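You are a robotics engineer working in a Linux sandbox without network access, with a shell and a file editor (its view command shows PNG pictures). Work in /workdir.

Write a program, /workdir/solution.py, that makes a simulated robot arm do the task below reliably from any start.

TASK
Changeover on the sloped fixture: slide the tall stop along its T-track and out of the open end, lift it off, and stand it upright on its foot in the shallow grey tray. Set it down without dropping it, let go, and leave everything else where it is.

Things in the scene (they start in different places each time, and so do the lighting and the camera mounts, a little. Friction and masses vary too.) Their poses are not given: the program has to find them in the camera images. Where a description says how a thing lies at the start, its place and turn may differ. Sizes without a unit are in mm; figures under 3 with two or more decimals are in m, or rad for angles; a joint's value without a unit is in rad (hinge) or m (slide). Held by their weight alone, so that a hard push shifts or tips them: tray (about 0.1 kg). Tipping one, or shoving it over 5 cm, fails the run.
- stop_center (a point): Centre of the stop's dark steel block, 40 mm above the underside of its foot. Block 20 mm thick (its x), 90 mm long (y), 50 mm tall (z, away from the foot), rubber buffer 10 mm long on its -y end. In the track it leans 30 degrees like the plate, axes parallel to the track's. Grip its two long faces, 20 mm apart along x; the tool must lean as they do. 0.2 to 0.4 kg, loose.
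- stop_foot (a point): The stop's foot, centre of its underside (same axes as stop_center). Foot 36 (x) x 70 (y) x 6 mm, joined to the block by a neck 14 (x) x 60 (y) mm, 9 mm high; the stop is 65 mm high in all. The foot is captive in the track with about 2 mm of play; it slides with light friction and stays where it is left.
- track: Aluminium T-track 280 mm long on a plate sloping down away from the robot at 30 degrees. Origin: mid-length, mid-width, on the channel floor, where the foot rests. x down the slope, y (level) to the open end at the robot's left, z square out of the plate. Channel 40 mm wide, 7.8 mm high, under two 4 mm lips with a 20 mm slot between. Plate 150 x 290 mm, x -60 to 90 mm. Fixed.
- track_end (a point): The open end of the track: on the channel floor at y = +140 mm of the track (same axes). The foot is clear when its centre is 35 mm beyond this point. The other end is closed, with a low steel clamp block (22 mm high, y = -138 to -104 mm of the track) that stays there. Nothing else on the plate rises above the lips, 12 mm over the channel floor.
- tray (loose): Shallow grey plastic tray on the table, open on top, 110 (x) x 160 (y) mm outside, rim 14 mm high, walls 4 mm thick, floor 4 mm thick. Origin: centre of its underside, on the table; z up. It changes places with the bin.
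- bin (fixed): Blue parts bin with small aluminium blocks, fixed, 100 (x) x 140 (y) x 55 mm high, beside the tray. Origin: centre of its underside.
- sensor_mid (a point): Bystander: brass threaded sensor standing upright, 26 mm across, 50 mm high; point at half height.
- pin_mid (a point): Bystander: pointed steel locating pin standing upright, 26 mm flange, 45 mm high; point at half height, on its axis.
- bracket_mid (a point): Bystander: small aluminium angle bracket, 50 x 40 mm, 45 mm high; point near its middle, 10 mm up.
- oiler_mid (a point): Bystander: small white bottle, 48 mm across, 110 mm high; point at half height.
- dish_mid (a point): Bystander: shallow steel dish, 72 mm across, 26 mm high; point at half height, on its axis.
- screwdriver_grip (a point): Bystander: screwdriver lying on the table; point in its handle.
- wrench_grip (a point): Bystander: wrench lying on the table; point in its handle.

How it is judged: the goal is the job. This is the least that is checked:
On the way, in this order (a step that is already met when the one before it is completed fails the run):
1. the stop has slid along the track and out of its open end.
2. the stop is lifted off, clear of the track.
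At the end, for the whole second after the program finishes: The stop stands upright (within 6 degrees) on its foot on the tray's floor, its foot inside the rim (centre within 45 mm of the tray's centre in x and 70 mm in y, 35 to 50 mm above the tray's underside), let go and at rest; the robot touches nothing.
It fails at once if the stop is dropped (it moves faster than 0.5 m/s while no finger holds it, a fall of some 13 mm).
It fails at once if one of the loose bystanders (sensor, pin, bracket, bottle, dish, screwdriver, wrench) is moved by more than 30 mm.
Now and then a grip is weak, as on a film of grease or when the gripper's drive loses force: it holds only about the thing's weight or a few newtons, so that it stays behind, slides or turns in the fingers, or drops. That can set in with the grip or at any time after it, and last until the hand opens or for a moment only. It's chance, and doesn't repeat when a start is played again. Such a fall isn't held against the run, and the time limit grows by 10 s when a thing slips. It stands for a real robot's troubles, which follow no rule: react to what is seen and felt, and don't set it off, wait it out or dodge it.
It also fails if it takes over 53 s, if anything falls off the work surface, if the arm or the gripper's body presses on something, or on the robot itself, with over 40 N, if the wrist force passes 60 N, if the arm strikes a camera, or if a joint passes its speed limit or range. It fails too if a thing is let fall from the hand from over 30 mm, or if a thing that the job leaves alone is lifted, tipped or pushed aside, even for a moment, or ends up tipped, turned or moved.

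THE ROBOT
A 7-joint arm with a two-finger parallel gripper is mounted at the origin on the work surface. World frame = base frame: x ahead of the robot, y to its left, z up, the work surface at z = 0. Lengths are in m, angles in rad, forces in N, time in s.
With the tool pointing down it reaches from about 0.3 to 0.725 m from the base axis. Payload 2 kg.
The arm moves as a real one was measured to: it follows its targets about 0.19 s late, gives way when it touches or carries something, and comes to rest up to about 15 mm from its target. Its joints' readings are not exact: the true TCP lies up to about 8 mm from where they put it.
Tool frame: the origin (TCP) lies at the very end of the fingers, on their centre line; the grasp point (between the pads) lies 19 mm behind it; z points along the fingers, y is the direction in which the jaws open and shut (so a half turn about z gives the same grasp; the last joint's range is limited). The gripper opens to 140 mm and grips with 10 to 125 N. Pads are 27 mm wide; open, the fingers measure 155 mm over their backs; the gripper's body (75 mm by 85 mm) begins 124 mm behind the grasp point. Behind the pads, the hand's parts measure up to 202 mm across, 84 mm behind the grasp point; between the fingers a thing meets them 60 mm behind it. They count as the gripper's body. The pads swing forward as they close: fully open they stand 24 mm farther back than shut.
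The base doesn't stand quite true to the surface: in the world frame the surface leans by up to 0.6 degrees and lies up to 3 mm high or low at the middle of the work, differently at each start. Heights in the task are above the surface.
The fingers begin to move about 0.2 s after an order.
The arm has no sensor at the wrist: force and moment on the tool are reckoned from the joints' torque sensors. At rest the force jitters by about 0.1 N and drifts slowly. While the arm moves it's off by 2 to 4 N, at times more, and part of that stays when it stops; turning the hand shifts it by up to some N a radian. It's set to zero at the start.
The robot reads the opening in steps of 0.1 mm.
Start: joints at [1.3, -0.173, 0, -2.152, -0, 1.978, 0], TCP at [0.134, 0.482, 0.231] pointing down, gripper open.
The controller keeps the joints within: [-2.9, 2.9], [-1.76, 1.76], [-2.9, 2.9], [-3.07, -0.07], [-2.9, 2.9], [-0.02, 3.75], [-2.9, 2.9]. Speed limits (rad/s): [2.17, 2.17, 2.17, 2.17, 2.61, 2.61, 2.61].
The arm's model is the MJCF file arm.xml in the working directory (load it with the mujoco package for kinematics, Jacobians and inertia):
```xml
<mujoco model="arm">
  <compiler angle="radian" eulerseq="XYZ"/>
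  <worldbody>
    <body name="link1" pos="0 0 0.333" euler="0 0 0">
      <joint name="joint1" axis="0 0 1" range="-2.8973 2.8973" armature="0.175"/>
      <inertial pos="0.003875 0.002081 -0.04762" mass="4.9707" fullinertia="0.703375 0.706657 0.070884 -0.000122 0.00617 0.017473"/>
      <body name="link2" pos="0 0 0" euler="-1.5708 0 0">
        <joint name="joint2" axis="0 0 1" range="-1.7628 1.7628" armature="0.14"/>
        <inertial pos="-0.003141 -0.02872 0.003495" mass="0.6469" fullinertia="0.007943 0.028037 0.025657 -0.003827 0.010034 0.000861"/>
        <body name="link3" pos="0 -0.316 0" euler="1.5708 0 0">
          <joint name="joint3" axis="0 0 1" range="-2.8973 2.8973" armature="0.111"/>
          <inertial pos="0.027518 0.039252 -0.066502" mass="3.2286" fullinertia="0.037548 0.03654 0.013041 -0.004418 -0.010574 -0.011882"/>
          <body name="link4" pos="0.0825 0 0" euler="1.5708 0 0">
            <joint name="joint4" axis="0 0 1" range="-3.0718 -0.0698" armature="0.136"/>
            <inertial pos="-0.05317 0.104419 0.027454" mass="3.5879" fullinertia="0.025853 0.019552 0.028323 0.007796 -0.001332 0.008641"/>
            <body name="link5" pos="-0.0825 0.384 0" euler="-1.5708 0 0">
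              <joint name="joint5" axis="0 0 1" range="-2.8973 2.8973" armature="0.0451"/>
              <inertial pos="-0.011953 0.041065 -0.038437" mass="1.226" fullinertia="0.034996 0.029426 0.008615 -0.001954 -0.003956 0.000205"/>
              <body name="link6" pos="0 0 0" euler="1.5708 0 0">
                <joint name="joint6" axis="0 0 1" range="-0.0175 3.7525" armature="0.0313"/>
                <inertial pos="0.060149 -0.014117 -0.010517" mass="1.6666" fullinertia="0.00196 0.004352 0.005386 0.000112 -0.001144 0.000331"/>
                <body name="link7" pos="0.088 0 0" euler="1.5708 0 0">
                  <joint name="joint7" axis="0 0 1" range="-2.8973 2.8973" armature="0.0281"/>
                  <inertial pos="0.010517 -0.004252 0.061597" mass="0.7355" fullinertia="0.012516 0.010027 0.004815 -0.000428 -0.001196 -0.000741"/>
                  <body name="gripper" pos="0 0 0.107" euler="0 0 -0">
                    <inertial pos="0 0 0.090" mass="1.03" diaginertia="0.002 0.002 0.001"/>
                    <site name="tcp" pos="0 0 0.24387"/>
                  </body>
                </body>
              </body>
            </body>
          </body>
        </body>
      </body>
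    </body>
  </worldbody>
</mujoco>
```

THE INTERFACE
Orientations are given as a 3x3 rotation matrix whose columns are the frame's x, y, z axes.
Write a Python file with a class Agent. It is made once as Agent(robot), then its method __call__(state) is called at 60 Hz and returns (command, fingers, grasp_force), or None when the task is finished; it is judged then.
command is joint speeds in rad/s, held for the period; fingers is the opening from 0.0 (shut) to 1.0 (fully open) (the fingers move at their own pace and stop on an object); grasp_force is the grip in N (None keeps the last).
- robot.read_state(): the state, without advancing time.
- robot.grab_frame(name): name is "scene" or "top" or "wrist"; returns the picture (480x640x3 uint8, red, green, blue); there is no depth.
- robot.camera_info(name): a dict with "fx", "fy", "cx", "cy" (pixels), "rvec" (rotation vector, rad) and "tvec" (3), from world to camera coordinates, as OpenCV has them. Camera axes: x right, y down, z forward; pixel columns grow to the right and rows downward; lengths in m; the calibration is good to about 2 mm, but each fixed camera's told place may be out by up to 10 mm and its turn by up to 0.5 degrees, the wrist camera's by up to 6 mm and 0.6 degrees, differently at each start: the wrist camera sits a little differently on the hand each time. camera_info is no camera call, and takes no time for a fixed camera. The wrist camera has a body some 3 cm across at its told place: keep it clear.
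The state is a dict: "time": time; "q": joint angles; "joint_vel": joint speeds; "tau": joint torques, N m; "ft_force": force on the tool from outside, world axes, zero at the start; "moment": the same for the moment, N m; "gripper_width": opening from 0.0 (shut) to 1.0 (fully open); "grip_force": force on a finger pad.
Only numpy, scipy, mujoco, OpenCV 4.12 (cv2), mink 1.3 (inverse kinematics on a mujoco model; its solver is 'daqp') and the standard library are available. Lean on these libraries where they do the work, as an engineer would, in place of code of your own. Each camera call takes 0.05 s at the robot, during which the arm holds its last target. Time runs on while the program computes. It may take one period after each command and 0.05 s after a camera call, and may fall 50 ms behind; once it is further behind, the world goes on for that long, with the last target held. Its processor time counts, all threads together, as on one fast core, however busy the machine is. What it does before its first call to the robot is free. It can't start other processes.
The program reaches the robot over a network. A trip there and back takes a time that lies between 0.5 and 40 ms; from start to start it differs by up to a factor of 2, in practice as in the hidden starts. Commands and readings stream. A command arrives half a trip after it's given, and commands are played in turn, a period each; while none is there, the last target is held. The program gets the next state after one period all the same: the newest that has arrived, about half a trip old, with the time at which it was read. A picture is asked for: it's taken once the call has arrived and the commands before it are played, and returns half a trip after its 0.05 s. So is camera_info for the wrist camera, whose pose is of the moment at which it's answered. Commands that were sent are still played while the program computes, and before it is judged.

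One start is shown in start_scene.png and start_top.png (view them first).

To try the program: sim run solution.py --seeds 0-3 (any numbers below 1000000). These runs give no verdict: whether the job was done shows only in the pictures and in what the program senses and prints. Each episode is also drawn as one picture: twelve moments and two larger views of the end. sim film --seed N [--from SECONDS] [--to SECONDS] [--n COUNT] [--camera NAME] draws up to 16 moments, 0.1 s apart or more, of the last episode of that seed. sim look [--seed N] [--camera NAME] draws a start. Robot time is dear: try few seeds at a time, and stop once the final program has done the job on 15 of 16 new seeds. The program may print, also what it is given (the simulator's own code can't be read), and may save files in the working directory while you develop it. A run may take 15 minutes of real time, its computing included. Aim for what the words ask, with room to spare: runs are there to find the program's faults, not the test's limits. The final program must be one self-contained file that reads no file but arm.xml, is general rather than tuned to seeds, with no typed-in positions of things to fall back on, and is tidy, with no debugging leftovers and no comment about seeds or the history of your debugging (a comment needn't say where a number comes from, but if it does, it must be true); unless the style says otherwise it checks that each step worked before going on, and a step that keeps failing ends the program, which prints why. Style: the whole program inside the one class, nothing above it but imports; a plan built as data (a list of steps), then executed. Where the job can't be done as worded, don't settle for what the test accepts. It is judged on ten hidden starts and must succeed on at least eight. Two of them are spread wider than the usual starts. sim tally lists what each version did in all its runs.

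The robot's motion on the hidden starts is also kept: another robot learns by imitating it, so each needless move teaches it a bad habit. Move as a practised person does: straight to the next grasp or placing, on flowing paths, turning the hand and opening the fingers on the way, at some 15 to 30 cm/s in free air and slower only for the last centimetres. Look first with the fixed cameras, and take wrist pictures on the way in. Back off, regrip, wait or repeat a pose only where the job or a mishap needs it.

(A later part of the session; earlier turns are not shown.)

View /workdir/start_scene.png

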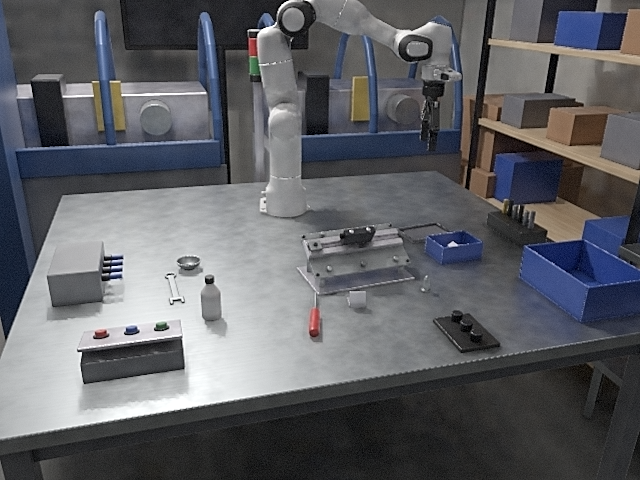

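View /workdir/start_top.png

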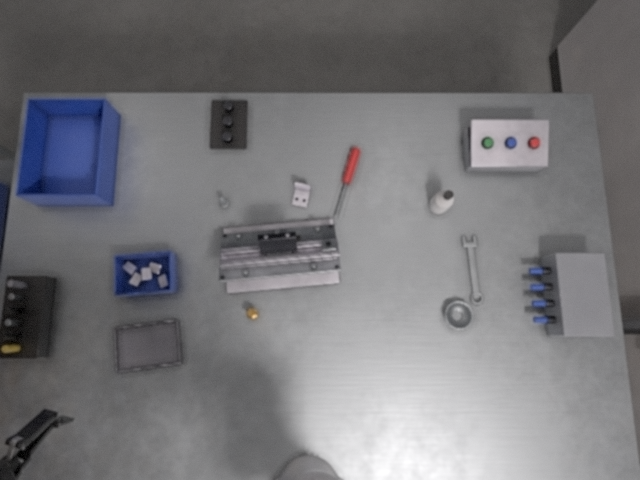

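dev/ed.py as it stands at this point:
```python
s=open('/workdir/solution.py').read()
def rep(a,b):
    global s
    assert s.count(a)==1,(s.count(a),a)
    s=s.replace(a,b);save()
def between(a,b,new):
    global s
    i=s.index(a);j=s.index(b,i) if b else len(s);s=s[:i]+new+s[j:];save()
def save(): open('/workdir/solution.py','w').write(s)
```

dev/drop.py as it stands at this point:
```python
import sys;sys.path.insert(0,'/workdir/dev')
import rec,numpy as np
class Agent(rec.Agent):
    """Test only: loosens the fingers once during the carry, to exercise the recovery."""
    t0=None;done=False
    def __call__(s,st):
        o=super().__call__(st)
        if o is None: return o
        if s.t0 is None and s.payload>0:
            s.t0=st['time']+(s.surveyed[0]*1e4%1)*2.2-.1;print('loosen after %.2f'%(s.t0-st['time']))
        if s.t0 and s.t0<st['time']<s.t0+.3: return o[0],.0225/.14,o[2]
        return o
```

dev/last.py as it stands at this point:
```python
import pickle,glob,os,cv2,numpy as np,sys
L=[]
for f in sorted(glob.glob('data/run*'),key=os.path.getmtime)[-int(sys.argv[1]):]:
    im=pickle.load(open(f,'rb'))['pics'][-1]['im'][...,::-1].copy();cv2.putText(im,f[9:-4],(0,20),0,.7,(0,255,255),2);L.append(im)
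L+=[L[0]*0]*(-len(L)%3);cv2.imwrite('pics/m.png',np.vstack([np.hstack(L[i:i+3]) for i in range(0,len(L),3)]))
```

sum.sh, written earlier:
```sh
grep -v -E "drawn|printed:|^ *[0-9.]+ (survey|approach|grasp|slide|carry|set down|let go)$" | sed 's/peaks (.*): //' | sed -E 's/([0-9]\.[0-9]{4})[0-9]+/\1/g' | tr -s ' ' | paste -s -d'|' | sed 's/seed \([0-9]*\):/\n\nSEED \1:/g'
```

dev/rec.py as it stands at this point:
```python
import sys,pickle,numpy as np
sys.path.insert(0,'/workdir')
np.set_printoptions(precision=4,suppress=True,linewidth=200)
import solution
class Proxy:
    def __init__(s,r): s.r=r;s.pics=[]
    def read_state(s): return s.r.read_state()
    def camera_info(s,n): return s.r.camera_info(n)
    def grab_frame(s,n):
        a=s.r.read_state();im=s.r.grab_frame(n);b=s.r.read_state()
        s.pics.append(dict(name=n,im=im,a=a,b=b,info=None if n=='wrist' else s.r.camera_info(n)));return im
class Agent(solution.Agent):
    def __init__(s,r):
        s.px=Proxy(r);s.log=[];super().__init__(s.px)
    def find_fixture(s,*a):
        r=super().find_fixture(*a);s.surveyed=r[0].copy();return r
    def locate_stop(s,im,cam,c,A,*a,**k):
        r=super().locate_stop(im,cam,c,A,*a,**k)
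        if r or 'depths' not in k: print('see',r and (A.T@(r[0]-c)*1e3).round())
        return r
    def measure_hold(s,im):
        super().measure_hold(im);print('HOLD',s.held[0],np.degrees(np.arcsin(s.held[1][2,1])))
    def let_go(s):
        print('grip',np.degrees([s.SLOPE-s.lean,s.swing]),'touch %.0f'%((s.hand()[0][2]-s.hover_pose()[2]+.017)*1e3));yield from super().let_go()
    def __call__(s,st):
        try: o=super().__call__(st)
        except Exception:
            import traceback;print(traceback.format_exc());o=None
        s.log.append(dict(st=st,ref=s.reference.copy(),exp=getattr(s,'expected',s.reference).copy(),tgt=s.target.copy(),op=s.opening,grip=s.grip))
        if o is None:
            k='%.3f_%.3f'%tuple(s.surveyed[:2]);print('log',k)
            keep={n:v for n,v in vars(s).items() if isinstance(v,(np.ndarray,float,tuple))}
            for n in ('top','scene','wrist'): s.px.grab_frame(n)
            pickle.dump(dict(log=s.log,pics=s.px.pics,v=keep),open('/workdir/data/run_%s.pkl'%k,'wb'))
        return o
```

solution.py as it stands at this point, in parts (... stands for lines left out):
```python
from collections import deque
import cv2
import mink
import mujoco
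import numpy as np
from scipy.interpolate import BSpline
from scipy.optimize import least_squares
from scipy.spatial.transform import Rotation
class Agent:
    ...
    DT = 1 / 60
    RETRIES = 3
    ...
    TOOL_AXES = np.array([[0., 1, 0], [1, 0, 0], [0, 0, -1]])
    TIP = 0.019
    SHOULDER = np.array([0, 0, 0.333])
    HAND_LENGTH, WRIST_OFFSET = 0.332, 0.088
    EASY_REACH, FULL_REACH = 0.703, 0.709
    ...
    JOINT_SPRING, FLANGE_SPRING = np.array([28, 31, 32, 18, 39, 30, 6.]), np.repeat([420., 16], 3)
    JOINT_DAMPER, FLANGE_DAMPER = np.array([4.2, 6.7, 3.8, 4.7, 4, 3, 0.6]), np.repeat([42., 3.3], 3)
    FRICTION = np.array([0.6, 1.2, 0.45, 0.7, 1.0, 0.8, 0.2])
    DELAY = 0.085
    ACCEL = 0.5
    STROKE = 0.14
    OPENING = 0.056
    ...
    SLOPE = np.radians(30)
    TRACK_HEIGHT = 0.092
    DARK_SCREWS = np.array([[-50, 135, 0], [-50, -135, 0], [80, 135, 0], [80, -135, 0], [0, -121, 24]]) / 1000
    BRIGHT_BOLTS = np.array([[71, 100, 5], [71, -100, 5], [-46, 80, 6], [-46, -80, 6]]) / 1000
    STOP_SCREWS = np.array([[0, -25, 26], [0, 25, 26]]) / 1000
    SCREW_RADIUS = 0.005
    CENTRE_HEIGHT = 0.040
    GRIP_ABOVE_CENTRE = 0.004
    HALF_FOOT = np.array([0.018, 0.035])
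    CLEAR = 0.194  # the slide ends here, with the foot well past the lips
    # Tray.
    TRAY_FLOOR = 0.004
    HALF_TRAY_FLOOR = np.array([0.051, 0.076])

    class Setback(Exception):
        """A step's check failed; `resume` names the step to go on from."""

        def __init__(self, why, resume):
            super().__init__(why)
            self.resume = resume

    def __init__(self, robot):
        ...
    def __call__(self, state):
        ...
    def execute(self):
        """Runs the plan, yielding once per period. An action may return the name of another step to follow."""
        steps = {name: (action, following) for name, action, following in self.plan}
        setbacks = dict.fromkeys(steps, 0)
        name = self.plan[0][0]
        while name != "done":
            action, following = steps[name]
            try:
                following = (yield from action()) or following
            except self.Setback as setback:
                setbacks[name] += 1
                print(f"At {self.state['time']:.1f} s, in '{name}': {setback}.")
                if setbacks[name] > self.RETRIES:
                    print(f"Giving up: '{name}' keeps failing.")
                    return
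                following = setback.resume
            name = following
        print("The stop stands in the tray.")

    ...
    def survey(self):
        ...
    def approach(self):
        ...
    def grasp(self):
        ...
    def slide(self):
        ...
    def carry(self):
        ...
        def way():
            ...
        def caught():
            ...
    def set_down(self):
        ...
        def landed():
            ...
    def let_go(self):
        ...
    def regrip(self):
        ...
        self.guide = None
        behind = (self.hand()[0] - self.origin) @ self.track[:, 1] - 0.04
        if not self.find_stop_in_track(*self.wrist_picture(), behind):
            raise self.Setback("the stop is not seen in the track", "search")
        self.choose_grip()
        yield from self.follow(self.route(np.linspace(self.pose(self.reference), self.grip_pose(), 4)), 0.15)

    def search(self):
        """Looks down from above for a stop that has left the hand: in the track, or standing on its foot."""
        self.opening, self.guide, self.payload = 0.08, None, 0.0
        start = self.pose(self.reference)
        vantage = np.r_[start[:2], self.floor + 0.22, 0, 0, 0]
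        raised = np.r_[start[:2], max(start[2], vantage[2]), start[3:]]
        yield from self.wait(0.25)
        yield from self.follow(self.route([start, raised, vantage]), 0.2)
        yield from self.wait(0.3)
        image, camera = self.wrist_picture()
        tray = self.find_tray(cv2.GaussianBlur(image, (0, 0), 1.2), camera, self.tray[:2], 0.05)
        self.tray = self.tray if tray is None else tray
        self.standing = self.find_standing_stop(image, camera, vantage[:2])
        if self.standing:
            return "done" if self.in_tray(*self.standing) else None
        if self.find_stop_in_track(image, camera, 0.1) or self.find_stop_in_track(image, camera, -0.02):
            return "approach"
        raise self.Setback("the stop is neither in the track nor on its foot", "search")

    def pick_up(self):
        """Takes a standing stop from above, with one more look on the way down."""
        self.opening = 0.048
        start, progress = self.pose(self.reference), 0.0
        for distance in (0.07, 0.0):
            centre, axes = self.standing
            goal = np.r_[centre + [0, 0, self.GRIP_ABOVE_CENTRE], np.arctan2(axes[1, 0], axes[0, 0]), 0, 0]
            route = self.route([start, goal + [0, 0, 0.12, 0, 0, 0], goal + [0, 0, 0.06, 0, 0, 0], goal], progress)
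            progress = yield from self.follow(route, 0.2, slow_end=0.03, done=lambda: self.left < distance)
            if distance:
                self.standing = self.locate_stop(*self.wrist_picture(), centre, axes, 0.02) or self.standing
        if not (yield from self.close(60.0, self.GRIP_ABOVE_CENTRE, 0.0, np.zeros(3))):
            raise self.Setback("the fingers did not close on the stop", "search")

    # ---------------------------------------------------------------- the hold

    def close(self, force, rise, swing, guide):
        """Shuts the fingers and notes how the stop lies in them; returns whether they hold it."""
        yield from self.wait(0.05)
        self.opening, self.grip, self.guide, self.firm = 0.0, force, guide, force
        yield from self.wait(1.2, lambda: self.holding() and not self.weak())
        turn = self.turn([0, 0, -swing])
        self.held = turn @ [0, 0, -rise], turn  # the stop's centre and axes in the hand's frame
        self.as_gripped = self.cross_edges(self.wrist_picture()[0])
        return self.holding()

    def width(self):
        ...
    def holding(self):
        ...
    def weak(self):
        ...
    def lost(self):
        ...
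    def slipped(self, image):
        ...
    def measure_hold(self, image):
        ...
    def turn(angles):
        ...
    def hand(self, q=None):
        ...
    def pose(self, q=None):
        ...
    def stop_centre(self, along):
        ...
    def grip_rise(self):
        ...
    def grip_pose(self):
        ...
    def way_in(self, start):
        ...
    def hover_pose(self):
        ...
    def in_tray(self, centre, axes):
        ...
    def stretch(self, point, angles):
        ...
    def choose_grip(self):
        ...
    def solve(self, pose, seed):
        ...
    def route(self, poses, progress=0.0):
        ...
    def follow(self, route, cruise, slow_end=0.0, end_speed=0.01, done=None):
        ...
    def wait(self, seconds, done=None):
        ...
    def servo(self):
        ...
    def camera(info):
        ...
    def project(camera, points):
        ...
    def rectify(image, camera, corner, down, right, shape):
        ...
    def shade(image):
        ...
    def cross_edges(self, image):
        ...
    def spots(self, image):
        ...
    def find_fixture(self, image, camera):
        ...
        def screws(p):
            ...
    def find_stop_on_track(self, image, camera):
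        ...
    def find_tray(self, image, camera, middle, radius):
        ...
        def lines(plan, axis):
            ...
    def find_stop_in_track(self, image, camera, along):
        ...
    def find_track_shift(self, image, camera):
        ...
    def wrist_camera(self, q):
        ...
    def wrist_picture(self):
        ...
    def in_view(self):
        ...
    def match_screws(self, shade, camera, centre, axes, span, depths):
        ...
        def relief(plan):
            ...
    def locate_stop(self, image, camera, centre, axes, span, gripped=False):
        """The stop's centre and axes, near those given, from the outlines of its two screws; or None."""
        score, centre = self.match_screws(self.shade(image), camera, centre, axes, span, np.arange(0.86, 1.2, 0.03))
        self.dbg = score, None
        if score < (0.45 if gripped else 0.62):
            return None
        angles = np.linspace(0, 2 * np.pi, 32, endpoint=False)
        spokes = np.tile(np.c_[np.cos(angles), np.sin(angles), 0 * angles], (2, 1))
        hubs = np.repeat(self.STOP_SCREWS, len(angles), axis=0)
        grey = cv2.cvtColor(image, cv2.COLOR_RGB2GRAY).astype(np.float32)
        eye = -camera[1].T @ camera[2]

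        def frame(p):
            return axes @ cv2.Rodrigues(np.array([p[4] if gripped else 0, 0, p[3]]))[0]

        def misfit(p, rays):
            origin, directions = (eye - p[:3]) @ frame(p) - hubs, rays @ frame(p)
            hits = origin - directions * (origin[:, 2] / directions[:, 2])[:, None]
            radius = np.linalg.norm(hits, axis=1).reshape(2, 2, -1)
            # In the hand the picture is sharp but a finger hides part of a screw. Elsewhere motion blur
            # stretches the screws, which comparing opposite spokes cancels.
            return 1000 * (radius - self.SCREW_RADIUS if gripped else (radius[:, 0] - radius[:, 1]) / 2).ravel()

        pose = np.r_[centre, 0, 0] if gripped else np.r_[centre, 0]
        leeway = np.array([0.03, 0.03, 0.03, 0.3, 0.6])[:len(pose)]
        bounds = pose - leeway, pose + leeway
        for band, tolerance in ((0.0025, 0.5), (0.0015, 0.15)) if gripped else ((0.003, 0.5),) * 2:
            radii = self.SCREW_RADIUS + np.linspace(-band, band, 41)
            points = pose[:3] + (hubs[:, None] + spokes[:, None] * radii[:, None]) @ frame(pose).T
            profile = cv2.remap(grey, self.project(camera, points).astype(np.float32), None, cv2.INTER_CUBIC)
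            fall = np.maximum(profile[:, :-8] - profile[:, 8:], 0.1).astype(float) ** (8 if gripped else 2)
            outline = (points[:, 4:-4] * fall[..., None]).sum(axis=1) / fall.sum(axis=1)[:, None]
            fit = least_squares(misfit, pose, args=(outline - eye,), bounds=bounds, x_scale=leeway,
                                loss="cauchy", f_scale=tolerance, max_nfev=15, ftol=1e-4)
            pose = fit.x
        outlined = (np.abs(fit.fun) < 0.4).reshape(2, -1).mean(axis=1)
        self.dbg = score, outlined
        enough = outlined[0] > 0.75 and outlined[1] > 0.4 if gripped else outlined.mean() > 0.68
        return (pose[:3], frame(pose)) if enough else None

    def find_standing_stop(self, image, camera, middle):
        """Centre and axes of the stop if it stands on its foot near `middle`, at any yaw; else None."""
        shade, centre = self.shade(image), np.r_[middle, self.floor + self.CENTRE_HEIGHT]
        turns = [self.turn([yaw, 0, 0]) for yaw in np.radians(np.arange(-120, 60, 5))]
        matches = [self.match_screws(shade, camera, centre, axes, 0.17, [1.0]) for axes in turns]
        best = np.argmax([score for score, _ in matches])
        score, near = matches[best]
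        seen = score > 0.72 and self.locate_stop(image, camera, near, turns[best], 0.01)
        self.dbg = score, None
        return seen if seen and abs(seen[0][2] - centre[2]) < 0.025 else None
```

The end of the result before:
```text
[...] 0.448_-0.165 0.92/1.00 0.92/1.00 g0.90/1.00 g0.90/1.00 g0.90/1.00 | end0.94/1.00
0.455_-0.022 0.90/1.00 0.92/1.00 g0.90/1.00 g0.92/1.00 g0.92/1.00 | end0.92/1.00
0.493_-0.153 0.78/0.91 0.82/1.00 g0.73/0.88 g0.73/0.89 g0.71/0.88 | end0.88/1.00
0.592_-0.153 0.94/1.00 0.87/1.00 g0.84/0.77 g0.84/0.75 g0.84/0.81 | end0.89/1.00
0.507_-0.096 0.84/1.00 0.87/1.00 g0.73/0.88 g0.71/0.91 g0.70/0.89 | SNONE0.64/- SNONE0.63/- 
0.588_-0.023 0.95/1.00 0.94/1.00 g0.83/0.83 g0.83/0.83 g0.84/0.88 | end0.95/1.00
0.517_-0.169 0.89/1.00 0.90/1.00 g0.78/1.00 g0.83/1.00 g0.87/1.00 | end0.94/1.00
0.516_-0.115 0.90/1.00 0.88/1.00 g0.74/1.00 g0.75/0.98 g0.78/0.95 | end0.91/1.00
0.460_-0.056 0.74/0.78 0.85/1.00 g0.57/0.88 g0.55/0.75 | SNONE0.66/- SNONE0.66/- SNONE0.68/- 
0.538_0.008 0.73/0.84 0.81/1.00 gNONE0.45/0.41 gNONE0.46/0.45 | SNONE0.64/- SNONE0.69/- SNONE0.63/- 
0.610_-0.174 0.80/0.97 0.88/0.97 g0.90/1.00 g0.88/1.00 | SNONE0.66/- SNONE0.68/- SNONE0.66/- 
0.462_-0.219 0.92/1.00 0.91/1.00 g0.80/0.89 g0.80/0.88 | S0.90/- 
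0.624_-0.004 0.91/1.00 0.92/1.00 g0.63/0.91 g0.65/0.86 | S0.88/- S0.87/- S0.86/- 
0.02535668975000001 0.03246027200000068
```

```bash
cd /workdir; python - <<'E'
import sys,re;sys.path.insert(0,'dev')
import ed
from ed import *
ed.s=re.sub(r" *self\.dbg = .*\n","",ed.s);save()
rep("score > 0.72 and","score > 0.76 and");rep("outlined[0] > 0.75","outlined[0] > 0.7")
rep("if setbacks[name] > self.RETRIES:","if setback.resume is None or setbacks[name] > self.RETRIES:")
rep('''f"Giving up: '{name}' keeps failing."''','''f"Giving up in '{name}'."''')
rep('`resume` names the step to go on from."""','`resume` names the step to go on from, or is None if there is none."""')
between("    def search(self):","    # ---------------------------------------------------------------- the hold",'''    def search(self):
        """Looks down from above for a stop that has left the hand: standing on its foot, or in the track."""
        self.opening, self.guide, self.payload = self.STROKE, None, 0.0
        spot = self.hand()[0][:2]
        yield from self.wait(0.2)
        for shift in ([0, 0.03], [0, 0.12], [0, -0.08]):
            start = self.pose(self.reference)
            vantage = np.r_[spot + shift, self.floor + 0.22, 0, 0, 0]
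            raised = np.r_[start[:2], max(start[2], vantage[2]), start[3:]]
            yield from self.follow(self.route([start, raised, vantage]), 0.2)
            yield from self.wait(0.3)
            image, camera = self.wrist_picture()
            tray = self.find_tray(cv2.GaussianBlur(image, (0, 0), 1.2), camera, self.tray[:2], 0.05)
            self.tray = self.tray if tray is None else tray
            self.standing = self.find_standing_stop(image, camera, vantage[:2])
            if self.standing:
                return "done" if self.in_tray(*self.standing) else "pick up"
            if any(self.find_stop_in_track(image, camera, along) for along in (0.11, -0.02)):
                return "approach"
        raise self.Setback("the stop is neither on its foot nor in the track", None)

    def pick_up(self):
        """Takes a standing stop from above, with one more look on the way down."""
        self.opening = 0.048
        start = self.pose(self.reference)

        def way():
            centre, axes = self.standing
            goal = np.r_[centre + [0, 0, self.GRIP_ABOVE_CENTRE], np.arctan2(axes[1, 0], axes[0, 0]), 0, 0]
            return [start, goal + [0, 0, 0.12, 0, 0, 0], goal + [0, 0, 0.06, 0, 0, 0], goal]

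        progress = yield from self.follow(self.route(way()), 0.2, slow_end=0.03, done=lambda: self.left < 0.06)
        self.standing = self.locate_stop(*self.wrist_picture(), *self.standing, 0.025)
        if not self.standing:
            raise self.Setback("the stop is not where it was seen", "search")
        yield from self.follow(self.route(way(), progress), 0.2, slow_end=0.03)
        if not (yield from self.close(60.0, self.GRIP_ABOVE_CENTRE, 0.0, np.zeros(3))):
            raise self.Setback("the fingers did not close on the stop", "search")

''')
E
sed -i "s/if r or 'depths' not in k: //" dev/rec.py; cat solution.py
```

```bash
cd /workdir; sleep 2; sim run dev/drop.py --seeds 48-51 | bash dev/sum.sh; python dev/last.py 4
```

View /workdir/pics/m.png

```text
from collections import deque

import cv2
import mink
import mujoco
import numpy as np
from scipy.interpolate import BSpline
from scipy.optimize import least_squares
from scipy.spatial.transform import Rotation


class Agent:
    """Slides the stop out of its T-track and stands it in the tray.

    A hand pose is (x, y, z, yaw, lean, swing): the grasp point, then Z-Y-X Euler angles of a frame
    whose x is the jaw axis and whose z points up the tool. Swing turns the tool about the jaw axis,
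    so the pads stay flat on the stop's faces. A camera is (K, R, t), world to image.
    """

    DT = 1 / 60
    RETRIES = 3
    # Arm and hand.
    TOOL_AXES = np.array([[0., 1, 0], [1, 0, 0], [0, 0, -1]])
    TIP = 0.019
    SHOULDER = np.array([0, 0, 0.333])
    HAND_LENGTH, WRIST_OFFSET = 0.332, 0.088
    EASY_REACH, FULL_REACH = 0.703, 0.709
    # The arm's spring, damper, friction and delay, fitted to logged motion.
    JOINT_SPRING, FLANGE_SPRING = np.array([28, 31, 32, 18, 39, 30, 6.]), np.repeat([420., 16], 3)
    JOINT_DAMPER, FLANGE_DAMPER = np.array([4.2, 6.7, 3.8, 4.7, 4, 3, 0.6]), np.repeat([42., 3.3], 3)
    FRICTION = np.array([0.6, 1.2, 0.45, 0.7, 1.0, 0.8, 0.2])
    DELAY = 0.085
    ACCEL = 0.5
    STROKE = 0.14
    OPENING = 0.056
    # Fixture and stop, in the track's axes.
    SLOPE = np.radians(30)
    TRACK_HEIGHT = 0.092
    DARK_SCREWS = np.array([[-50, 135, 0], [-50, -135, 0], [80, 135, 0], [80, -135, 0], [0, -121, 24]]) / 1000
    BRIGHT_BOLTS = np.array([[71, 100, 5], [71, -100, 5], [-46, 80, 6], [-46, -80, 6]]) / 1000
    STOP_SCREWS = np.array([[0, -25, 26], [0, 25, 26]]) / 1000
    SCREW_RADIUS = 0.005
    CENTRE_HEIGHT = 0.040
    GRIP_ABOVE_CENTRE = 0.004
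    HALF_FOOT = np.array([0.018, 0.035])
    CLEAR = 0.194  # the slide ends here, with the foot well past the lips
    # Tray.
    TRAY_FLOOR = 0.004
    HALF_TRAY_FLOOR = np.array([0.051, 0.076])

    class Setback(Exception):
        """A step's check failed; `resume` names the step to go on from, or is None if there is none."""

        def __init__(self, why, resume):
            super().__init__(why)
            self.resume = resume

    def __init__(self, robot):
        self.robot = robot
        self.model = mujoco.MjModel.from_xml_path("arm.xml")
        self.model.jnt_range[:] += [0.08, -0.08]
        self.model.jnt_range[3, 1] = -0.62
        self.model.opt.gravity[:] = 0
        self.data = mujoco.MjData(self.model)
        self.config = mink.Configuration(self.model)
        self.hand_task = mink.FrameTask("tcp", "site", position_cost=1.0, orientation_cost=0.3)
        self.posture_task = mink.PostureTask(self.model, cost=np.array([0, 0, 3, 2, 3, 0, 0]) / 1000)
        self.posture_task.set_target(np.array([0, 0, 0, -2.15, 0, 0, 0]))
        self.limits = [mink.ConfigurationLimit(self.model)]

        self.state = robot.read_state()
        self.force = np.zeros(3)
        self.reference, self.smooth, self.target = np.tile(self.state["q"], (3, 1))
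        self.smooth_speed, self.lead, self.trim = np.zeros((3, 7))
        self.history = deque([(self.state["time"], *self.reference)], maxlen=30)
        self.speed = self.payload = self.load = self.pictured = 0.0
        self.guide = None  # in contact: the direction in which the hand is still free to move
        self.opening, self.grip = self.STROKE, 40.0

        # Each step: its name, its action and the step that follows when it has worked.
        self.plan = [
            ("survey", self.survey, "approach"),
            ("approach", self.approach, "grasp"),
            ("grasp", self.grasp, "slide"),
            ("slide", self.slide, "carry"),
            ("carry", self.carry, "set down"),
            ("set down", self.set_down, "let go"),
            ("let go", self.let_go, "done"),
            # Only after a setback:
            ("regrip", self.regrip, "grasp"),
            ("search", self.search, "pick up"),
            ("pick up", self.pick_up, "carry"),
        ]
        self.motion = self.execute()

    def __call__(self, state):
        self.state = state
        self.force += 0.3 * (state["ft_force"] - self.force)
        if next(self.motion, "finished") == "finished":
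            return None
        return self.servo(), self.opening / self.STROKE, self.grip

    def execute(self):
        """Runs the plan, yielding once per period. An action may return the name of another step to follow."""
        steps = {name: (action, following) for name, action, following in self.plan}
        setbacks = dict.fromkeys(steps, 0)
        name = self.plan[0][0]
        while name != "done":
            action, following = steps[name]
            try:
                following = (yield from action()) or following
            except self.Setback as setback:
                setbacks[name] += 1
                print(f"At {self.state['time']:.1f} s, in '{name}': {setback}.")
                if setback.resume is None or setbacks[name] > self.RETRIES:
                    print(f"Giving up in '{name}'.")
                    return
                following = setback.resume
            name = following
        print("The stop stands in the tray.")

    # ---------------------------------------------------------------- steps

    def survey(self):
        """Finds fixture, stop and tray from above."""
        K, R, t = self.camera(self.robot.camera_info("wrist"))
        point, axes = self.hand()
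        self.mount = K, R @ axes, R @ point + t
        image, camera = self.robot.grab_frame("top"), self.camera(self.robot.camera_info("top"))
        self.origin, self.yaw = self.find_fixture(image, camera)
        self.track = self.turn([self.yaw, self.SLOPE, 0])
        self.floor = self.TRAY_FLOOR
        self.along = self.find_stop_on_track(image, camera)
        self.tray = self.find_tray(image, camera, self.origin[:2] + [-0.05, 0.35], 0.38)
        if self.tray is None:
            raise self.Setback("the tray is not in the picture", "survey")
        yield

    def approach(self):
        """One sweep to the stop, corrected by wrist pictures on the way in."""
        self.opening, self.guide = self.OPENING, None
        self.choose_grip()
        start, surveyed = self.pose(self.reference), self.origin
        progress, sighted, surest = 0.0, False, 0.5
        for distance in (0.15, 0.07):
            progress = yield from self.follow(
                self.route(self.way_in(start), progress), 0.28, slow_end=0.02,
                done=lambda: self.left < 0.045 or (self.left < distance and self.in_view()))
            image, camera = self.wrist_picture()
            centre = self.stop_centre(self.along)
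            seen = self.locate_stop(image, camera, centre, self.track, 0.03 if sighted else 0.05)
            if seen:
                sighted, self.origin = True, self.origin + seen[0] - centre
                shift, certainty = self.find_track_shift(image, camera)
                if certainty > surest:
                    surest = certainty
                    self.origin, self.along = self.origin + shift * self.track[:, 1], self.along - shift
                self.choose_grip()
        if not sighted:
            raise self.Setback("the wrist camera does not see the stop", "approach")
        # Half of the cameras' disagreement about the fixture is put down to the top one, which placed the tray.
        self.tray[:2] += (self.origin - surveyed)[:2] / 2
        self.floor = self.origin[2] - self.TRACK_HEIGHT + self.TRAY_FLOOR
        yield from self.follow(self.route(self.way_in(start), progress), 0.28, slow_end=0.02)

    def grasp(self):
        """Grips the stop in the track; lightly if the hand leans less than it does, so that it won't bind."""
        force = 22.0 if self.SLOPE - self.lean > np.radians(4) else 40.0
        if not (yield from self.close(force, self.grip_rise(), self.swing, self.track[:, 1])):
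            raise self.Setback("the fingers did not close on the stop", "regrip")

    def slide(self):
        """Draws the stop out of the track, checking the hold while the lips would still keep it."""
        start, direction = self.pose(self.reference), self.track[:, 1]
        distance = self.CLEAR - self.along
        poses = start + np.outer(np.linspace(0, distance, 6), np.r_[direction, 0, 0, 0])
        progress, checkpoint = 0.0, min(0.065, distance - 0.012)
        if checkpoint > 0.046:
            progress = yield from self.follow(self.route(poses), 0.15,
                                              done=lambda: self.left < checkpoint or not self.holding())
            if not self.holding() or self.weak() or self.slipped(self.wrist_picture()[0]):
                raise self.Setback("the grip is weak", "regrip")
        yield from self.follow(self.route(poses, progress), 0.15, end_speed=0.04, done=lambda: not self.holding())
        yield from self.wait(1.0, lambda: (poses[-1, :3] - self.hand()[0]) @ direction < 0.012)
        if not self.holding():
            raise self.Setback("the stop has left the hand", "search")

    def carry(self):
        """Lifts the stop off and turns it upright on the way to the tray."""
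        self.guide, self.grip, self.payload = None, max(self.grip, 60.0), 3.0
        start, pull = self.pose(self.reference), self.force[2]
        upright = self.turn([start[3], start[4], 0])

        def way():
            end = self.hover_pose()
            lifted = np.r_[start[:3] + upright @ [-0.005, 0.005, 0.07], start[3:] * [1, 0.8, 1]]
            apex = np.r_[start[:3] + upright @ [-0.01, 0.03, 0.1], (start[3:] + end[3:]) / 2]
            over = np.r_[end[:2], self.floor + 0.17, end[3:]]
            return [start, lifted, apex, over, end + [0, 0, 0.04, 0, 0, 0], end]

        def caught():
            return self.force[2] < pull - 13 and np.linalg.norm(self.hand()[0] - start[:3]) < 0.025

        progress = yield from self.follow(self.route(way()), 0.25,
                                          done=lambda: self.left < 0.08 or caught() or self.lost())
        if caught():
            self.reference, self.payload = self.solve(start, self.reference), 0.0
            self.guide, self.along = self.track[:, 1], self.CLEAR - 0.02
            yield from self.wait(0.5)
            raise self.Setback("the foot is still under the lips", "slide")
        if self.holding():
            image, _ = self.wrist_picture()
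            if self.slipped(image):
                self.measure_hold(image)
            yield from self.follow(self.route(way(), progress), 0.25, end_speed=0.04, done=self.lost)
        if not self.holding():
            raise self.Setback("the stop has left the hand", "search")

    def set_down(self):
        """Lowers the stop until the tray bears it."""
        start, forces = self.pose(self.reference), []

        def landed():
            forces.append(self.force[2])
            held_up = self.hand()[0][2] - self.hand(self.expected)[0][2]
            return self.force[2] > min(forces) + 5 and held_up > 0.002

        yield from self.follow(self.route([start, start - [0, 0, 0.04, 0, 0, 0]]), 0.04,
                               done=lambda: landed() or self.lost())
        borne = landed()
        self.reference, self.speed, self.payload = np.array(self.state["q"]), 0.0, 0.0
        if not self.holding():
            raise self.Setback("the stop has left the hand", "search")
        if not borne:
            raise self.Setback("the tray's floor was not felt", "set down")
        self.guide = np.zeros(3)

    def let_go(self):
        """Opens, rises clear and looks whether the stop stands in the tray."""
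        point, axes = self.hand()
        self.opening = self.OPENING
        yield from self.wait(1.5, lambda: self.width() > 0.03)
        self.guide = None
        start = self.pose(self.reference)
        yield from self.follow(self.route([start, start + [0, 0, 0.09, 0, 0, 0]]), 0.2)
        seen = self.locate_stop(*self.wrist_picture(), point + axes @ self.held[0],
                                self.turn([self.tray[2], 0, 0]), 0.04)
        if not (seen and self.in_tray(*seen)):
            raise self.Setback("the stop is not seen standing in the tray", "search")

    def regrip(self):
        """Opens the hand and goes back along the track to where the stop stayed."""
        self.opening = self.OPENING
        yield from self.wait(1.0, lambda: self.width() > self.OPENING - 0.005)
        self.guide = None
        behind = (self.hand()[0] - self.origin) @ self.track[:, 1] - 0.04
        if not self.find_stop_in_track(*self.wrist_picture(), behind):
            raise self.Setback("the stop is not seen in the track", "search")
        self.choose_grip()
        yield from self.follow(self.route(np.linspace(self.pose(self.reference), self.grip_pose(), 4)), 0.15)

    def search(self):
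        """Looks down from above for a stop that has left the hand: standing on its foot, or in the track."""
        self.opening, self.guide, self.payload = self.STROKE, None, 0.0
        spot = self.hand()[0][:2]
        yield from self.wait(0.2)
        for shift in ([0, 0.03], [0, 0.12], [0, -0.08]):
            start = self.pose(self.reference)
            vantage = np.r_[spot + shift, self.floor + 0.22, 0, 0, 0]
            raised = np.r_[start[:2], max(start[2], vantage[2]), start[3:]]
            yield from self.follow(self.route([start, raised, vantage]), 0.2)
            yield from self.wait(0.3)
            image, camera = self.wrist_picture()
            tray = self.find_tray(cv2.GaussianBlur(image, (0, 0), 1.2), camera, self.tray[:2], 0.05)
            self.tray = self.tray if tray is None else tray
            self.standing = self.find_standing_stop(image, camera, vantage[:2])
            if self.standing:
                return "done" if self.in_tray(*self.standing) else "pick up"
            if any(self.find_stop_in_track(image, camera, along) for along in (0.11, -0.02)):
                return "approach"
        raise self.Setback("the stop is neither on its foot nor in the track", None)

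    def pick_up(self):
        """Takes a standing stop from above, with one more look on the way down."""
        self.opening = 0.048
        start = self.pose(self.reference)

        def way():
            centre, axes = self.standing
            goal = np.r_[centre + [0, 0, self.GRIP_ABOVE_CENTRE], np.arctan2(axes[1, 0], axes[0, 0]), 0, 0]
            return [start, goal + [0, 0, 0.12, 0, 0, 0], goal + [0, 0, 0.06, 0, 0, 0], goal]

        progress = yield from self.follow(self.route(way()), 0.2, slow_end=0.03, done=lambda: self.left < 0.06)
        self.standing = self.locate_stop(*self.wrist_picture(), *self.standing, 0.025)
        if not self.standing:
            raise self.Setback("the stop is not where it was seen", "search")
        yield from self.follow(self.route(way(), progress), 0.2, slow_end=0.03)
        if not (yield from self.close(60.0, self.GRIP_ABOVE_CENTRE, 0.0, np.zeros(3))):
            raise self.Setback("the fingers did not close on the stop", "search")
< truncated lines 300-475 >
...state()["time"]
        self.history.append((now, *self.smooth))
        times, *joints = np.array(self.history).T
        self.expected = np.array([np.interp(self.state["time"] - self.DELAY, times, joint) for joint in joints])

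        self.data.qpos[:], self.data.qvel[:], self.data.qacc[:] = self.smooth, self.smooth_speed, accel
        mujoco.mj_inverse(self.model, self.data)
        flange, tip = np.zeros((2, 6, 7))
        mujoco.mj_jacBody(self.model, self.data, flange[:3], flange[3:], self.model.body("gripper").id)
        mujoco.mj_jacSite(self.model, self.data, tip[:3], tip[3:], 0)
        spring = np.diag(self.JOINT_SPRING) + flange.T * self.FLANGE_SPRING @ flange
        damper = np.diag(self.JOINT_DAMPER) + flange.T * self.FLANGE_DAMPER @ flange
        torque = (0.7 * self.data.qfrc_inverse + damper @ self.smooth_speed + self.load * tip[2]
                  + self.FRICTION * np.tanh(self.smooth_speed / 0.04))
        self.lead += 0.5 * (np.linalg.solve(spring, torque) - self.lead)

        error = self.expected - self.state["q"]
        if self.guide is not None:
            # In contact only the free direction is trimmed, so that no force builds up.
            twist = np.r_[self.guide * (self.guide @ tip[:3] @ error), np.zeros(3)]
            yielding = np.linalg.solve(spring, tip.T)
            error = yielding @ np.linalg.solve(tip @ yielding + 1e-5 * np.eye(6), twist)
        if now > self.pictured + 0.35:  # the hold during a picture upsets the motion for a moment
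            self.trim = np.clip(self.trim + 1.8 * self.DT * error, -0.05, 0.05)
        command = (self.smooth + self.lead + self.trim - self.target) / self.DT
        command *= 1.9 / max(np.abs(command).max(), 1.9)
        self.target += command * self.DT
        return command

    # ---------------------------------------------------------------- vision

    @staticmethod
    def camera(info):
        K = np.array([[info["fx"], 0, info["cx"]], [0, info["fy"], info["cy"]], [0, 0, 1]])
        return K, cv2.Rodrigues(np.array(info["rvec"]))[0], np.array(info["tvec"])

    @staticmethod
    def project(camera, points):
        K, R, t = camera
        pixels = (points @ R.T + t) @ K.T
        return pixels[..., :2] / pixels[..., 2:]

    @staticmethod
    def rectify(image, camera, corner, down, right, shape):
        """Resamples the image on the plane of the points corner + row * down + column * right."""
        K, R, t = camera
        homography = K @ np.c_[R @ right, R @ down, R @ corner + t]
        return cv2.warpPerspective(image, homography, shape[::-1], flags=cv2.INTER_LINEAR | cv2.WARP_INVERSE_MAP,
                                   borderMode=cv2.BORDER_REPLICATE)

    @staticmethod
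    def shade(image):
        return np.log(cv2.cvtColor(image, cv2.COLOR_RGB2GRAY).astype(np.float32) + 10)

    def cross_edges(self, image):
        """Edges that run across the picture, all at about the same strength."""
        return np.tanh(cv2.Sobel(cv2.GaussianBlur(self.shade(image), (0, 0), 1.5), -1, 0, 1) / 0.4)

    def spots(self, image):
        """Strength of small dark and small bright round spots."""
        shade = cv2.GaussianBlur(self.shade(image), (0, 0), 1.3)
        xx, yy, xy = (cv2.Sobel(shade, -1, *order) / 4 for order in ((2, 0), (0, 2), (1, 1)))
        mean, spread = (xx + yy) / 2, np.hypot((xx - yy) / 2, xy)
        return np.maximum(mean - spread, 0), np.maximum(-mean - spread, 0)

    def find_fixture(self, image, camera):
        """Origin and yaw of the track, from the pattern of screws on its plate."""
        cell, margin, shape = 0.0025, 68, (300, 420)
        corner = np.array([0.15, -0.55, self.TRACK_HEIGHT])
        dark, bright = self.spots(image)
        marks = []
        for points, strength in ((self.DARK_SCREWS, dark), (self.BRIGHT_BOLTS, bright)):
            strength = cv2.GaussianBlur(np.sqrt(np.minimum(strength / 0.03, 1)), (0, 0), 0.7)
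            for point in points @ self.turn([0, self.SLOPE, 0]).T:
                marks.append((point, self.rectify(strength, camera, corner + [0, 0, point[2]],
                                                  [cell, 0, 0], [0, cell, 0], shape)))
        found = []
        for yaw in np.radians(np.arange(-35, 36)):
            axes, votes = self.turn([yaw, 0, 0]), 0
            for point, plan in marks:
                i, j = np.round((axes @ point)[:2] / cell).astype(int) + margin
                votes = votes + plan[i:i + shape[0] - 2 * margin, j:j + shape[1] - 2 * margin]
            _, score, _, (j, i) = cv2.minMaxLoc(votes)
            found.append((score, corner[0] + (i + margin) * cell, corner[1] + (j + margin) * cell, yaw))
        score, *guess = max(found)
        if score < 3.8:
            raise self.Setback("the fixture is not in the picture", "survey")

        def screws(p):
            return self.project(camera, self.DARK_SCREWS @ self.turn([p[2], self.SLOPE, 0]).T
                                + [p[0], p[1], self.TRACK_HEIGHT])

        seen, offsets = [], np.arange(-2, 3)
        for pixel in screws(guess):
            patch = cv2.getRectSubPix(dark, (5, 5), tuple(pixel)) ** 2 + 1e-12
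            seen.append(pixel + np.array([patch.sum(0), patch.sum(1)]) @ offsets / patch.sum())
        x, y, yaw = least_squares(lambda p: (screws(p) - seen).ravel(), guess, loss="soft_l1", f_scale=0.5).x
        return np.array([x, y, self.TRACK_HEIGHT]), yaw

    def find_stop_on_track(self, image, camera):
        """How far along the track the stop is, from its dark face and two bright screws."""
        cell = 0.002
        face = self.rectify(self.shade(image), camera, self.origin + self.track @ [-0.008, -0.14, 0.025],
                            2 * cell * self.track[:, 2], cell * self.track[:, 1], (9, 141))
        contrast = np.correlate(face.mean(axis=0), np.r_[[1 / 12] * 6, [-1 / 45] * 45, [1 / 12] * 6], "valid")
        top = self.rectify(self.spots(image)[1], camera, self.origin + self.track @ [0, -0.14, 0.066],
                           cell * self.track[:, 0], cell * self.track[:, 1], (3, 141)).max(axis=0)
        score = contrast + 4 * np.sqrt(top[16:-40] * top[41:-15])
        if score.max() < 0.15:
            raise self.Setback("the stop is not on the track", "survey")
        return -0.14 + (score.argmax() + 28.5) * cell

    def find_tray(self, image, camera, middle, radius):
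        """The tray's (x, y, yaw) within `radius` of `middle`, or None: a thin rim round a plain floor."""
        cell = 0.0025
        half = int(radius / cell) + 36
        within = cv2.circle(np.zeros((2 * half + 1,) * 2, np.uint8), (half, half), half - 36, 1, -1)
        shade = cv2.GaussianBlur(self.shade(image), (0, 0), 0.6)

        def lines(plan, axis):
            plan = cv2.blur(plan, (1, 13) if axis else (13, 1))
            before, after = np.roll(plan, 2, axis), np.roll(plan, -2, axis)
            return np.sqrt(np.minimum(cv2.magnitude(2 * plan - before - after, (before - after) / 2), 0.25))

        found = []
        for yaw in np.radians(np.arange(-30, 31, 2.5)):
            down, right, _ = self.turn([yaw, 0, 0]).T * cell
            corner = np.r_[middle, self.floor + 0.007] - half * (down + right)
            plan = self.rectify(shade, camera, corner, down, right, within.shape)
            lengthwise, crosswise = lines(plan, 0), lines(plan, 1)
            long, short = cv2.blur(lengthwise, (45, 1)), cv2.blur(crosswise, (1, 27))
            sides = np.array([np.roll(long, 21, 0), np.roll(long, -21, 0), np.roll(short, 31, 1), np.roll(short, -31, 1)])
            clutter = cv2.blur(np.maximum(lengthwise, crosswise), (47, 27))
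            _, score, _, (j, i) = cv2.minMaxLoc((sides.mean(axis=0) + sides.min(axis=0)) / 2 - clutter, within)
            found.append((score, *(corner + i * down + j * right)[:2], yaw))
        score, *pose = max(found)
        return np.array(pose) if score > 0.12 else None

    def find_stop_in_track(self, image, camera, along):
        """Looks for the stop in the track near `along`, and notes its place; returns whether it is there."""
        seen = self.locate_stop(image, camera, self.stop_centre(along), self.track, (0.02, 0.075))
        if not seen:
            return False
        x, y, z = (seen[0] - self.stop_centre(0)) @ self.track
        if np.hypot(x, z) > 0.02:
            return False
        self.along = y
        return True

    def find_track_shift(self, image, camera):
        """How far along itself the track lies from where it was thought, and how clearly the screws say so."""
        cell, votes = 0.002, 0
        image = cv2.GaussianBlur(image, (0, 0), 1.0)
        for screw in self.DARK_SCREWS:
            corner = self.origin + self.track @ (screw - [8 * cell, 29 * cell, 0])
            dark, _ = self.spots(self.rectify(image, camera, corner, cell * self.track[:, 1],
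                                              cell * self.track[:, 0], (59, 17)))
            votes = votes + np.sqrt(np.minimum(dark[5:-5, 5:-5].max(axis=1) / 0.08, 1))
        votes = np.convolve(votes, [0.25, 0.5, 0.25], "same")
        best = votes.argmax()
        return (best - 24) * cell, votes[best] - votes[abs(np.arange(len(votes)) - best) > 4].max()

    def wrist_camera(self, q):
        point, axes = self.hand(q)
        K, R, t = self.mount
        return K, R @ axes.T, t - R @ axes.T @ point

    def wrist_picture(self):
        """A wrist picture and its camera, which is set back to the start of the call's 0.05 s."""
        image = self.robot.grab_frame("wrist")
        state = self.robot.read_state()
        self.pictured = state["time"]
        return image, self.wrist_camera(state["q"] - 0.05 * state["joint_vel"])

    def in_view(self):
        """Whether the stop's screws should be well inside the wrist picture."""
        screws = self.stop_centre(self.along) + self.STOP_SCREWS @ self.track.T
        return bool((abs(self.project(self.wrist_camera(self.state["q"]), screws) - [320, 240]) < [260, 205]).all())

    def match_screws(self, shade, camera, centre, axes, span, depths):
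        """Score and centre of the best match for the stop's two bright screws.

        They are sought within `span` (one length, or one each for x and y) of where `centre` and `axes`
        put them, at `depths` times that distance from the camera.
        """
        def relief(plan):
            # Glare on the brushed top runs lengthwise, so only changes along it count.
            plan = cv2.GaussianBlur(plan, (0, 0), 0.7)
            return np.tanh((plan - cv2.blur(plan, (1, 21))) / 0.12)

        cell = 0.001
        across, along = np.broadcast_to(np.array(span) / cell, 2).astype(int)
        template = np.zeros((77, 15), np.float32)
        for row in (13, 63):
            cv2.circle(template, (7, row), 5, 0.5, -1)
        template = relief(template)
        eye, rise = -camera[1].T @ camera[2], axes @ self.STOP_SCREWS.mean(axis=0)
        found = []
        for depth in depths:
            corner = eye + depth * (centre + rise - eye) - axes @ [(across + 7) * cell, (along + 38) * cell, 0]
            plan = self.rectify(shade, camera, corner, cell * axes[:, 1], cell * axes[:, 0],
                                (2 * along + 77, 2 * across + 15))
            plan = relief(plan)
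            likeness = cv2.matchTemplate(plan, template, cv2.TM_CCOEFF_NORMED)
            contrast = cv2.matchTemplate(plan, template, cv2.TM_CCORR) / (template ** 2).sum()
            _, score, _, (j, i) = cv2.minMaxLoc(np.minimum(likeness, 1.5 * contrast))
            found.append((score, corner + axes @ [(j + 7) * cell, (i + 38) * cell, 0] - rise))
        return max(found, key=lambda match: match[0])

    def locate_stop(self, image, camera, centre, axes, span, gripped=False):
        """The stop's centre and axes, near those given, from the outlines of its two screws; or None."""
        score, centre = self.match_screws(self.shade(image), camera, centre, axes, span, np.arange(0.86, 1.2, 0.03))
        if score < (0.45 if gripped else 0.62):
            return None
        angles = np.linspace(0, 2 * np.pi, 32, endpoint=False)
        spokes = np.tile(np.c_[np.cos(angles), np.sin(angles), 0 * angles], (2, 1))
        hubs = np.repeat(self.STOP_SCREWS, len(angles), axis=0)
        grey = cv2.cvtColor(image, cv2.COLOR_RGB2GRAY).astype(np.float32)
        eye = -camera[1].T @ camera[2]

        def frame(p):
            return axes @ cv2.Rodrigues(np.array([p[4] if gripped else 0, 0, p[3]]))[0]

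        def misfit(p, rays):
            origin, directions = (eye - p[:3]) @ frame(p) - hubs, rays @ frame(p)
            hits = origin - directions * (origin[:, 2] / directions[:, 2])[:, None]
            radius = np.linalg.norm(hits, axis=1).reshape(2, 2, -1)
            # In the hand the picture is sharp but a finger hides part of a screw. Elsewhere motion blur
            # stretches the screws, which comparing opposite spokes cancels.
            return 1000 * (radius - self.SCREW_RADIUS if gripped else (radius[:, 0] - radius[:, 1]) / 2).ravel()

        pose = np.r_[centre, 0, 0] if gripped else np.r_[centre, 0]
        leeway = np.array([0.03, 0.03, 0.03, 0.3, 0.6])[:len(pose)]
        bounds = pose - leeway, pose + leeway
        for band, tolerance in ((0.0025, 0.5), (0.0015, 0.15)) if gripped else ((0.003, 0.5),) * 2:
            radii = self.SCREW_RADIUS + np.linspace(-band, band, 41)
            points = pose[:3] + (hubs[:, None] + spokes[:, None] * radii[:, None]) @ frame(pose).T
            profile = cv2.remap(grey, self.project(camera, points).astype(np.float32), None, cv2.INTER_CUBIC)
            fall = np.maximum(profile[:, :-8] - profile[:, 8:], 0.1).astype(float) ** (8 if gripped else 2)
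            outline = (points[:, 4:-4] * fall[..., None]).sum(axis=1) / fall.sum(axis=1)[:, None]
            fit = least_squares(misfit, pose, args=(outline - eye,), bounds=bounds, x_scale=leeway,
                                loss="cauchy", f_scale=tolerance, max_nfev=15, ftol=1e-4)
            pose = fit.x
        outlined = (np.abs(fit.fun) < 0.4).reshape(2, -1).mean(axis=1)
        enough = outlined[0] > 0.7 and outlined[1] > 0.4 if gripped else outlined.mean() > 0.68
        return (pose[:3], frame(pose)) if enough else None

    def find_standing_stop(self, image, camera, middle):
        """Centre and axes of the stop if it stands on its foot near `middle`, at any yaw; else None."""
        shade, centre = self.shade(image), np.r_[middle, self.floor + self.CENTRE_HEIGHT]
        turns = [self.turn([yaw, 0, 0]) for yaw in np.radians(np.arange(-120, 60, 5))]
        matches = [self.match_screws(shade, camera, centre, axes, 0.17, [1.0]) for axes in turns]
        best = np.argmax([score for score, _ in matches])
        score, near = matches[best]
        seen = score > 0.76 and self.locate_stop(image, camera, near, turns[best], 0.01)
        return seen if seen and abs(seen[0][2] - centre[2]) < 0.025 else None
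```

```text


SEED 48: ran (15.54 s, 0.38 s of it while the program computed)| {'wrist_N': 12.01, 'joint_speed': 0.42}| see [ 7. -9. -3.]| see [ 0. 2. -3.]| loosen after 0.23| At 6.9 s, in 'carry': the stop has left the hand.| see [-0. -0. 5.]| see [-1. 1. -4.]| grip [7.5 9. ] touch 2| see [5. 4. 5.]| The stop stands in the tray.| log 0.624_-0.004|

SEED 49: ran (14.61 s, 0.8 s of it while the program computed)| {'wrist_N': 4.91, 'joint_speed': 0.54}| see [ 3. -10. 9.]| see [ 1. -2. -1.]| loosen after 0.52| At 8.2 s, in 'carry': the stop has left the hand.| see None| see None| see None| see None| see None| see None| At 12.8 s, in 'search': the stop is neither on its foot nor in the track.| Giving up in 'search'.| log 0.610_-0.174|

SEED 50: ran (13.51 s, 0.78 s of it while the program computed)| {'wrist_N': 4.05, 'joint_speed': 0.48}| see [11. -4. 10.]| see [ 1. 2. -3.]| loosen after 0.36| At 7.1 s, in 'carry': the stop has left the hand.| see None| see None| see None| see None| see [-10. -44. 39.]| see None| At 11.7 s, in 'search': the stop is neither on its foot nor in the track.| Giving up in 'search'.| log 0.507_-0.075|

SEED 51: ran (15.26 s, 0.8 s of it while the program computed)| {'wrist_N': 8.6, 'joint_speed': 0.42}| see [ 11. -22. 7.]| see [ 1. 1. -2.]| loosen after 1.30| At 9.0 s, in 'carry': the stop has left the hand.| see None| see None| see None| see None| see None| see None| At 13.5 s, in 'search': the stop is neither on its foot nor in the track.| Giving up in 'search'.| log 0.618_-0.189|4 run
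```

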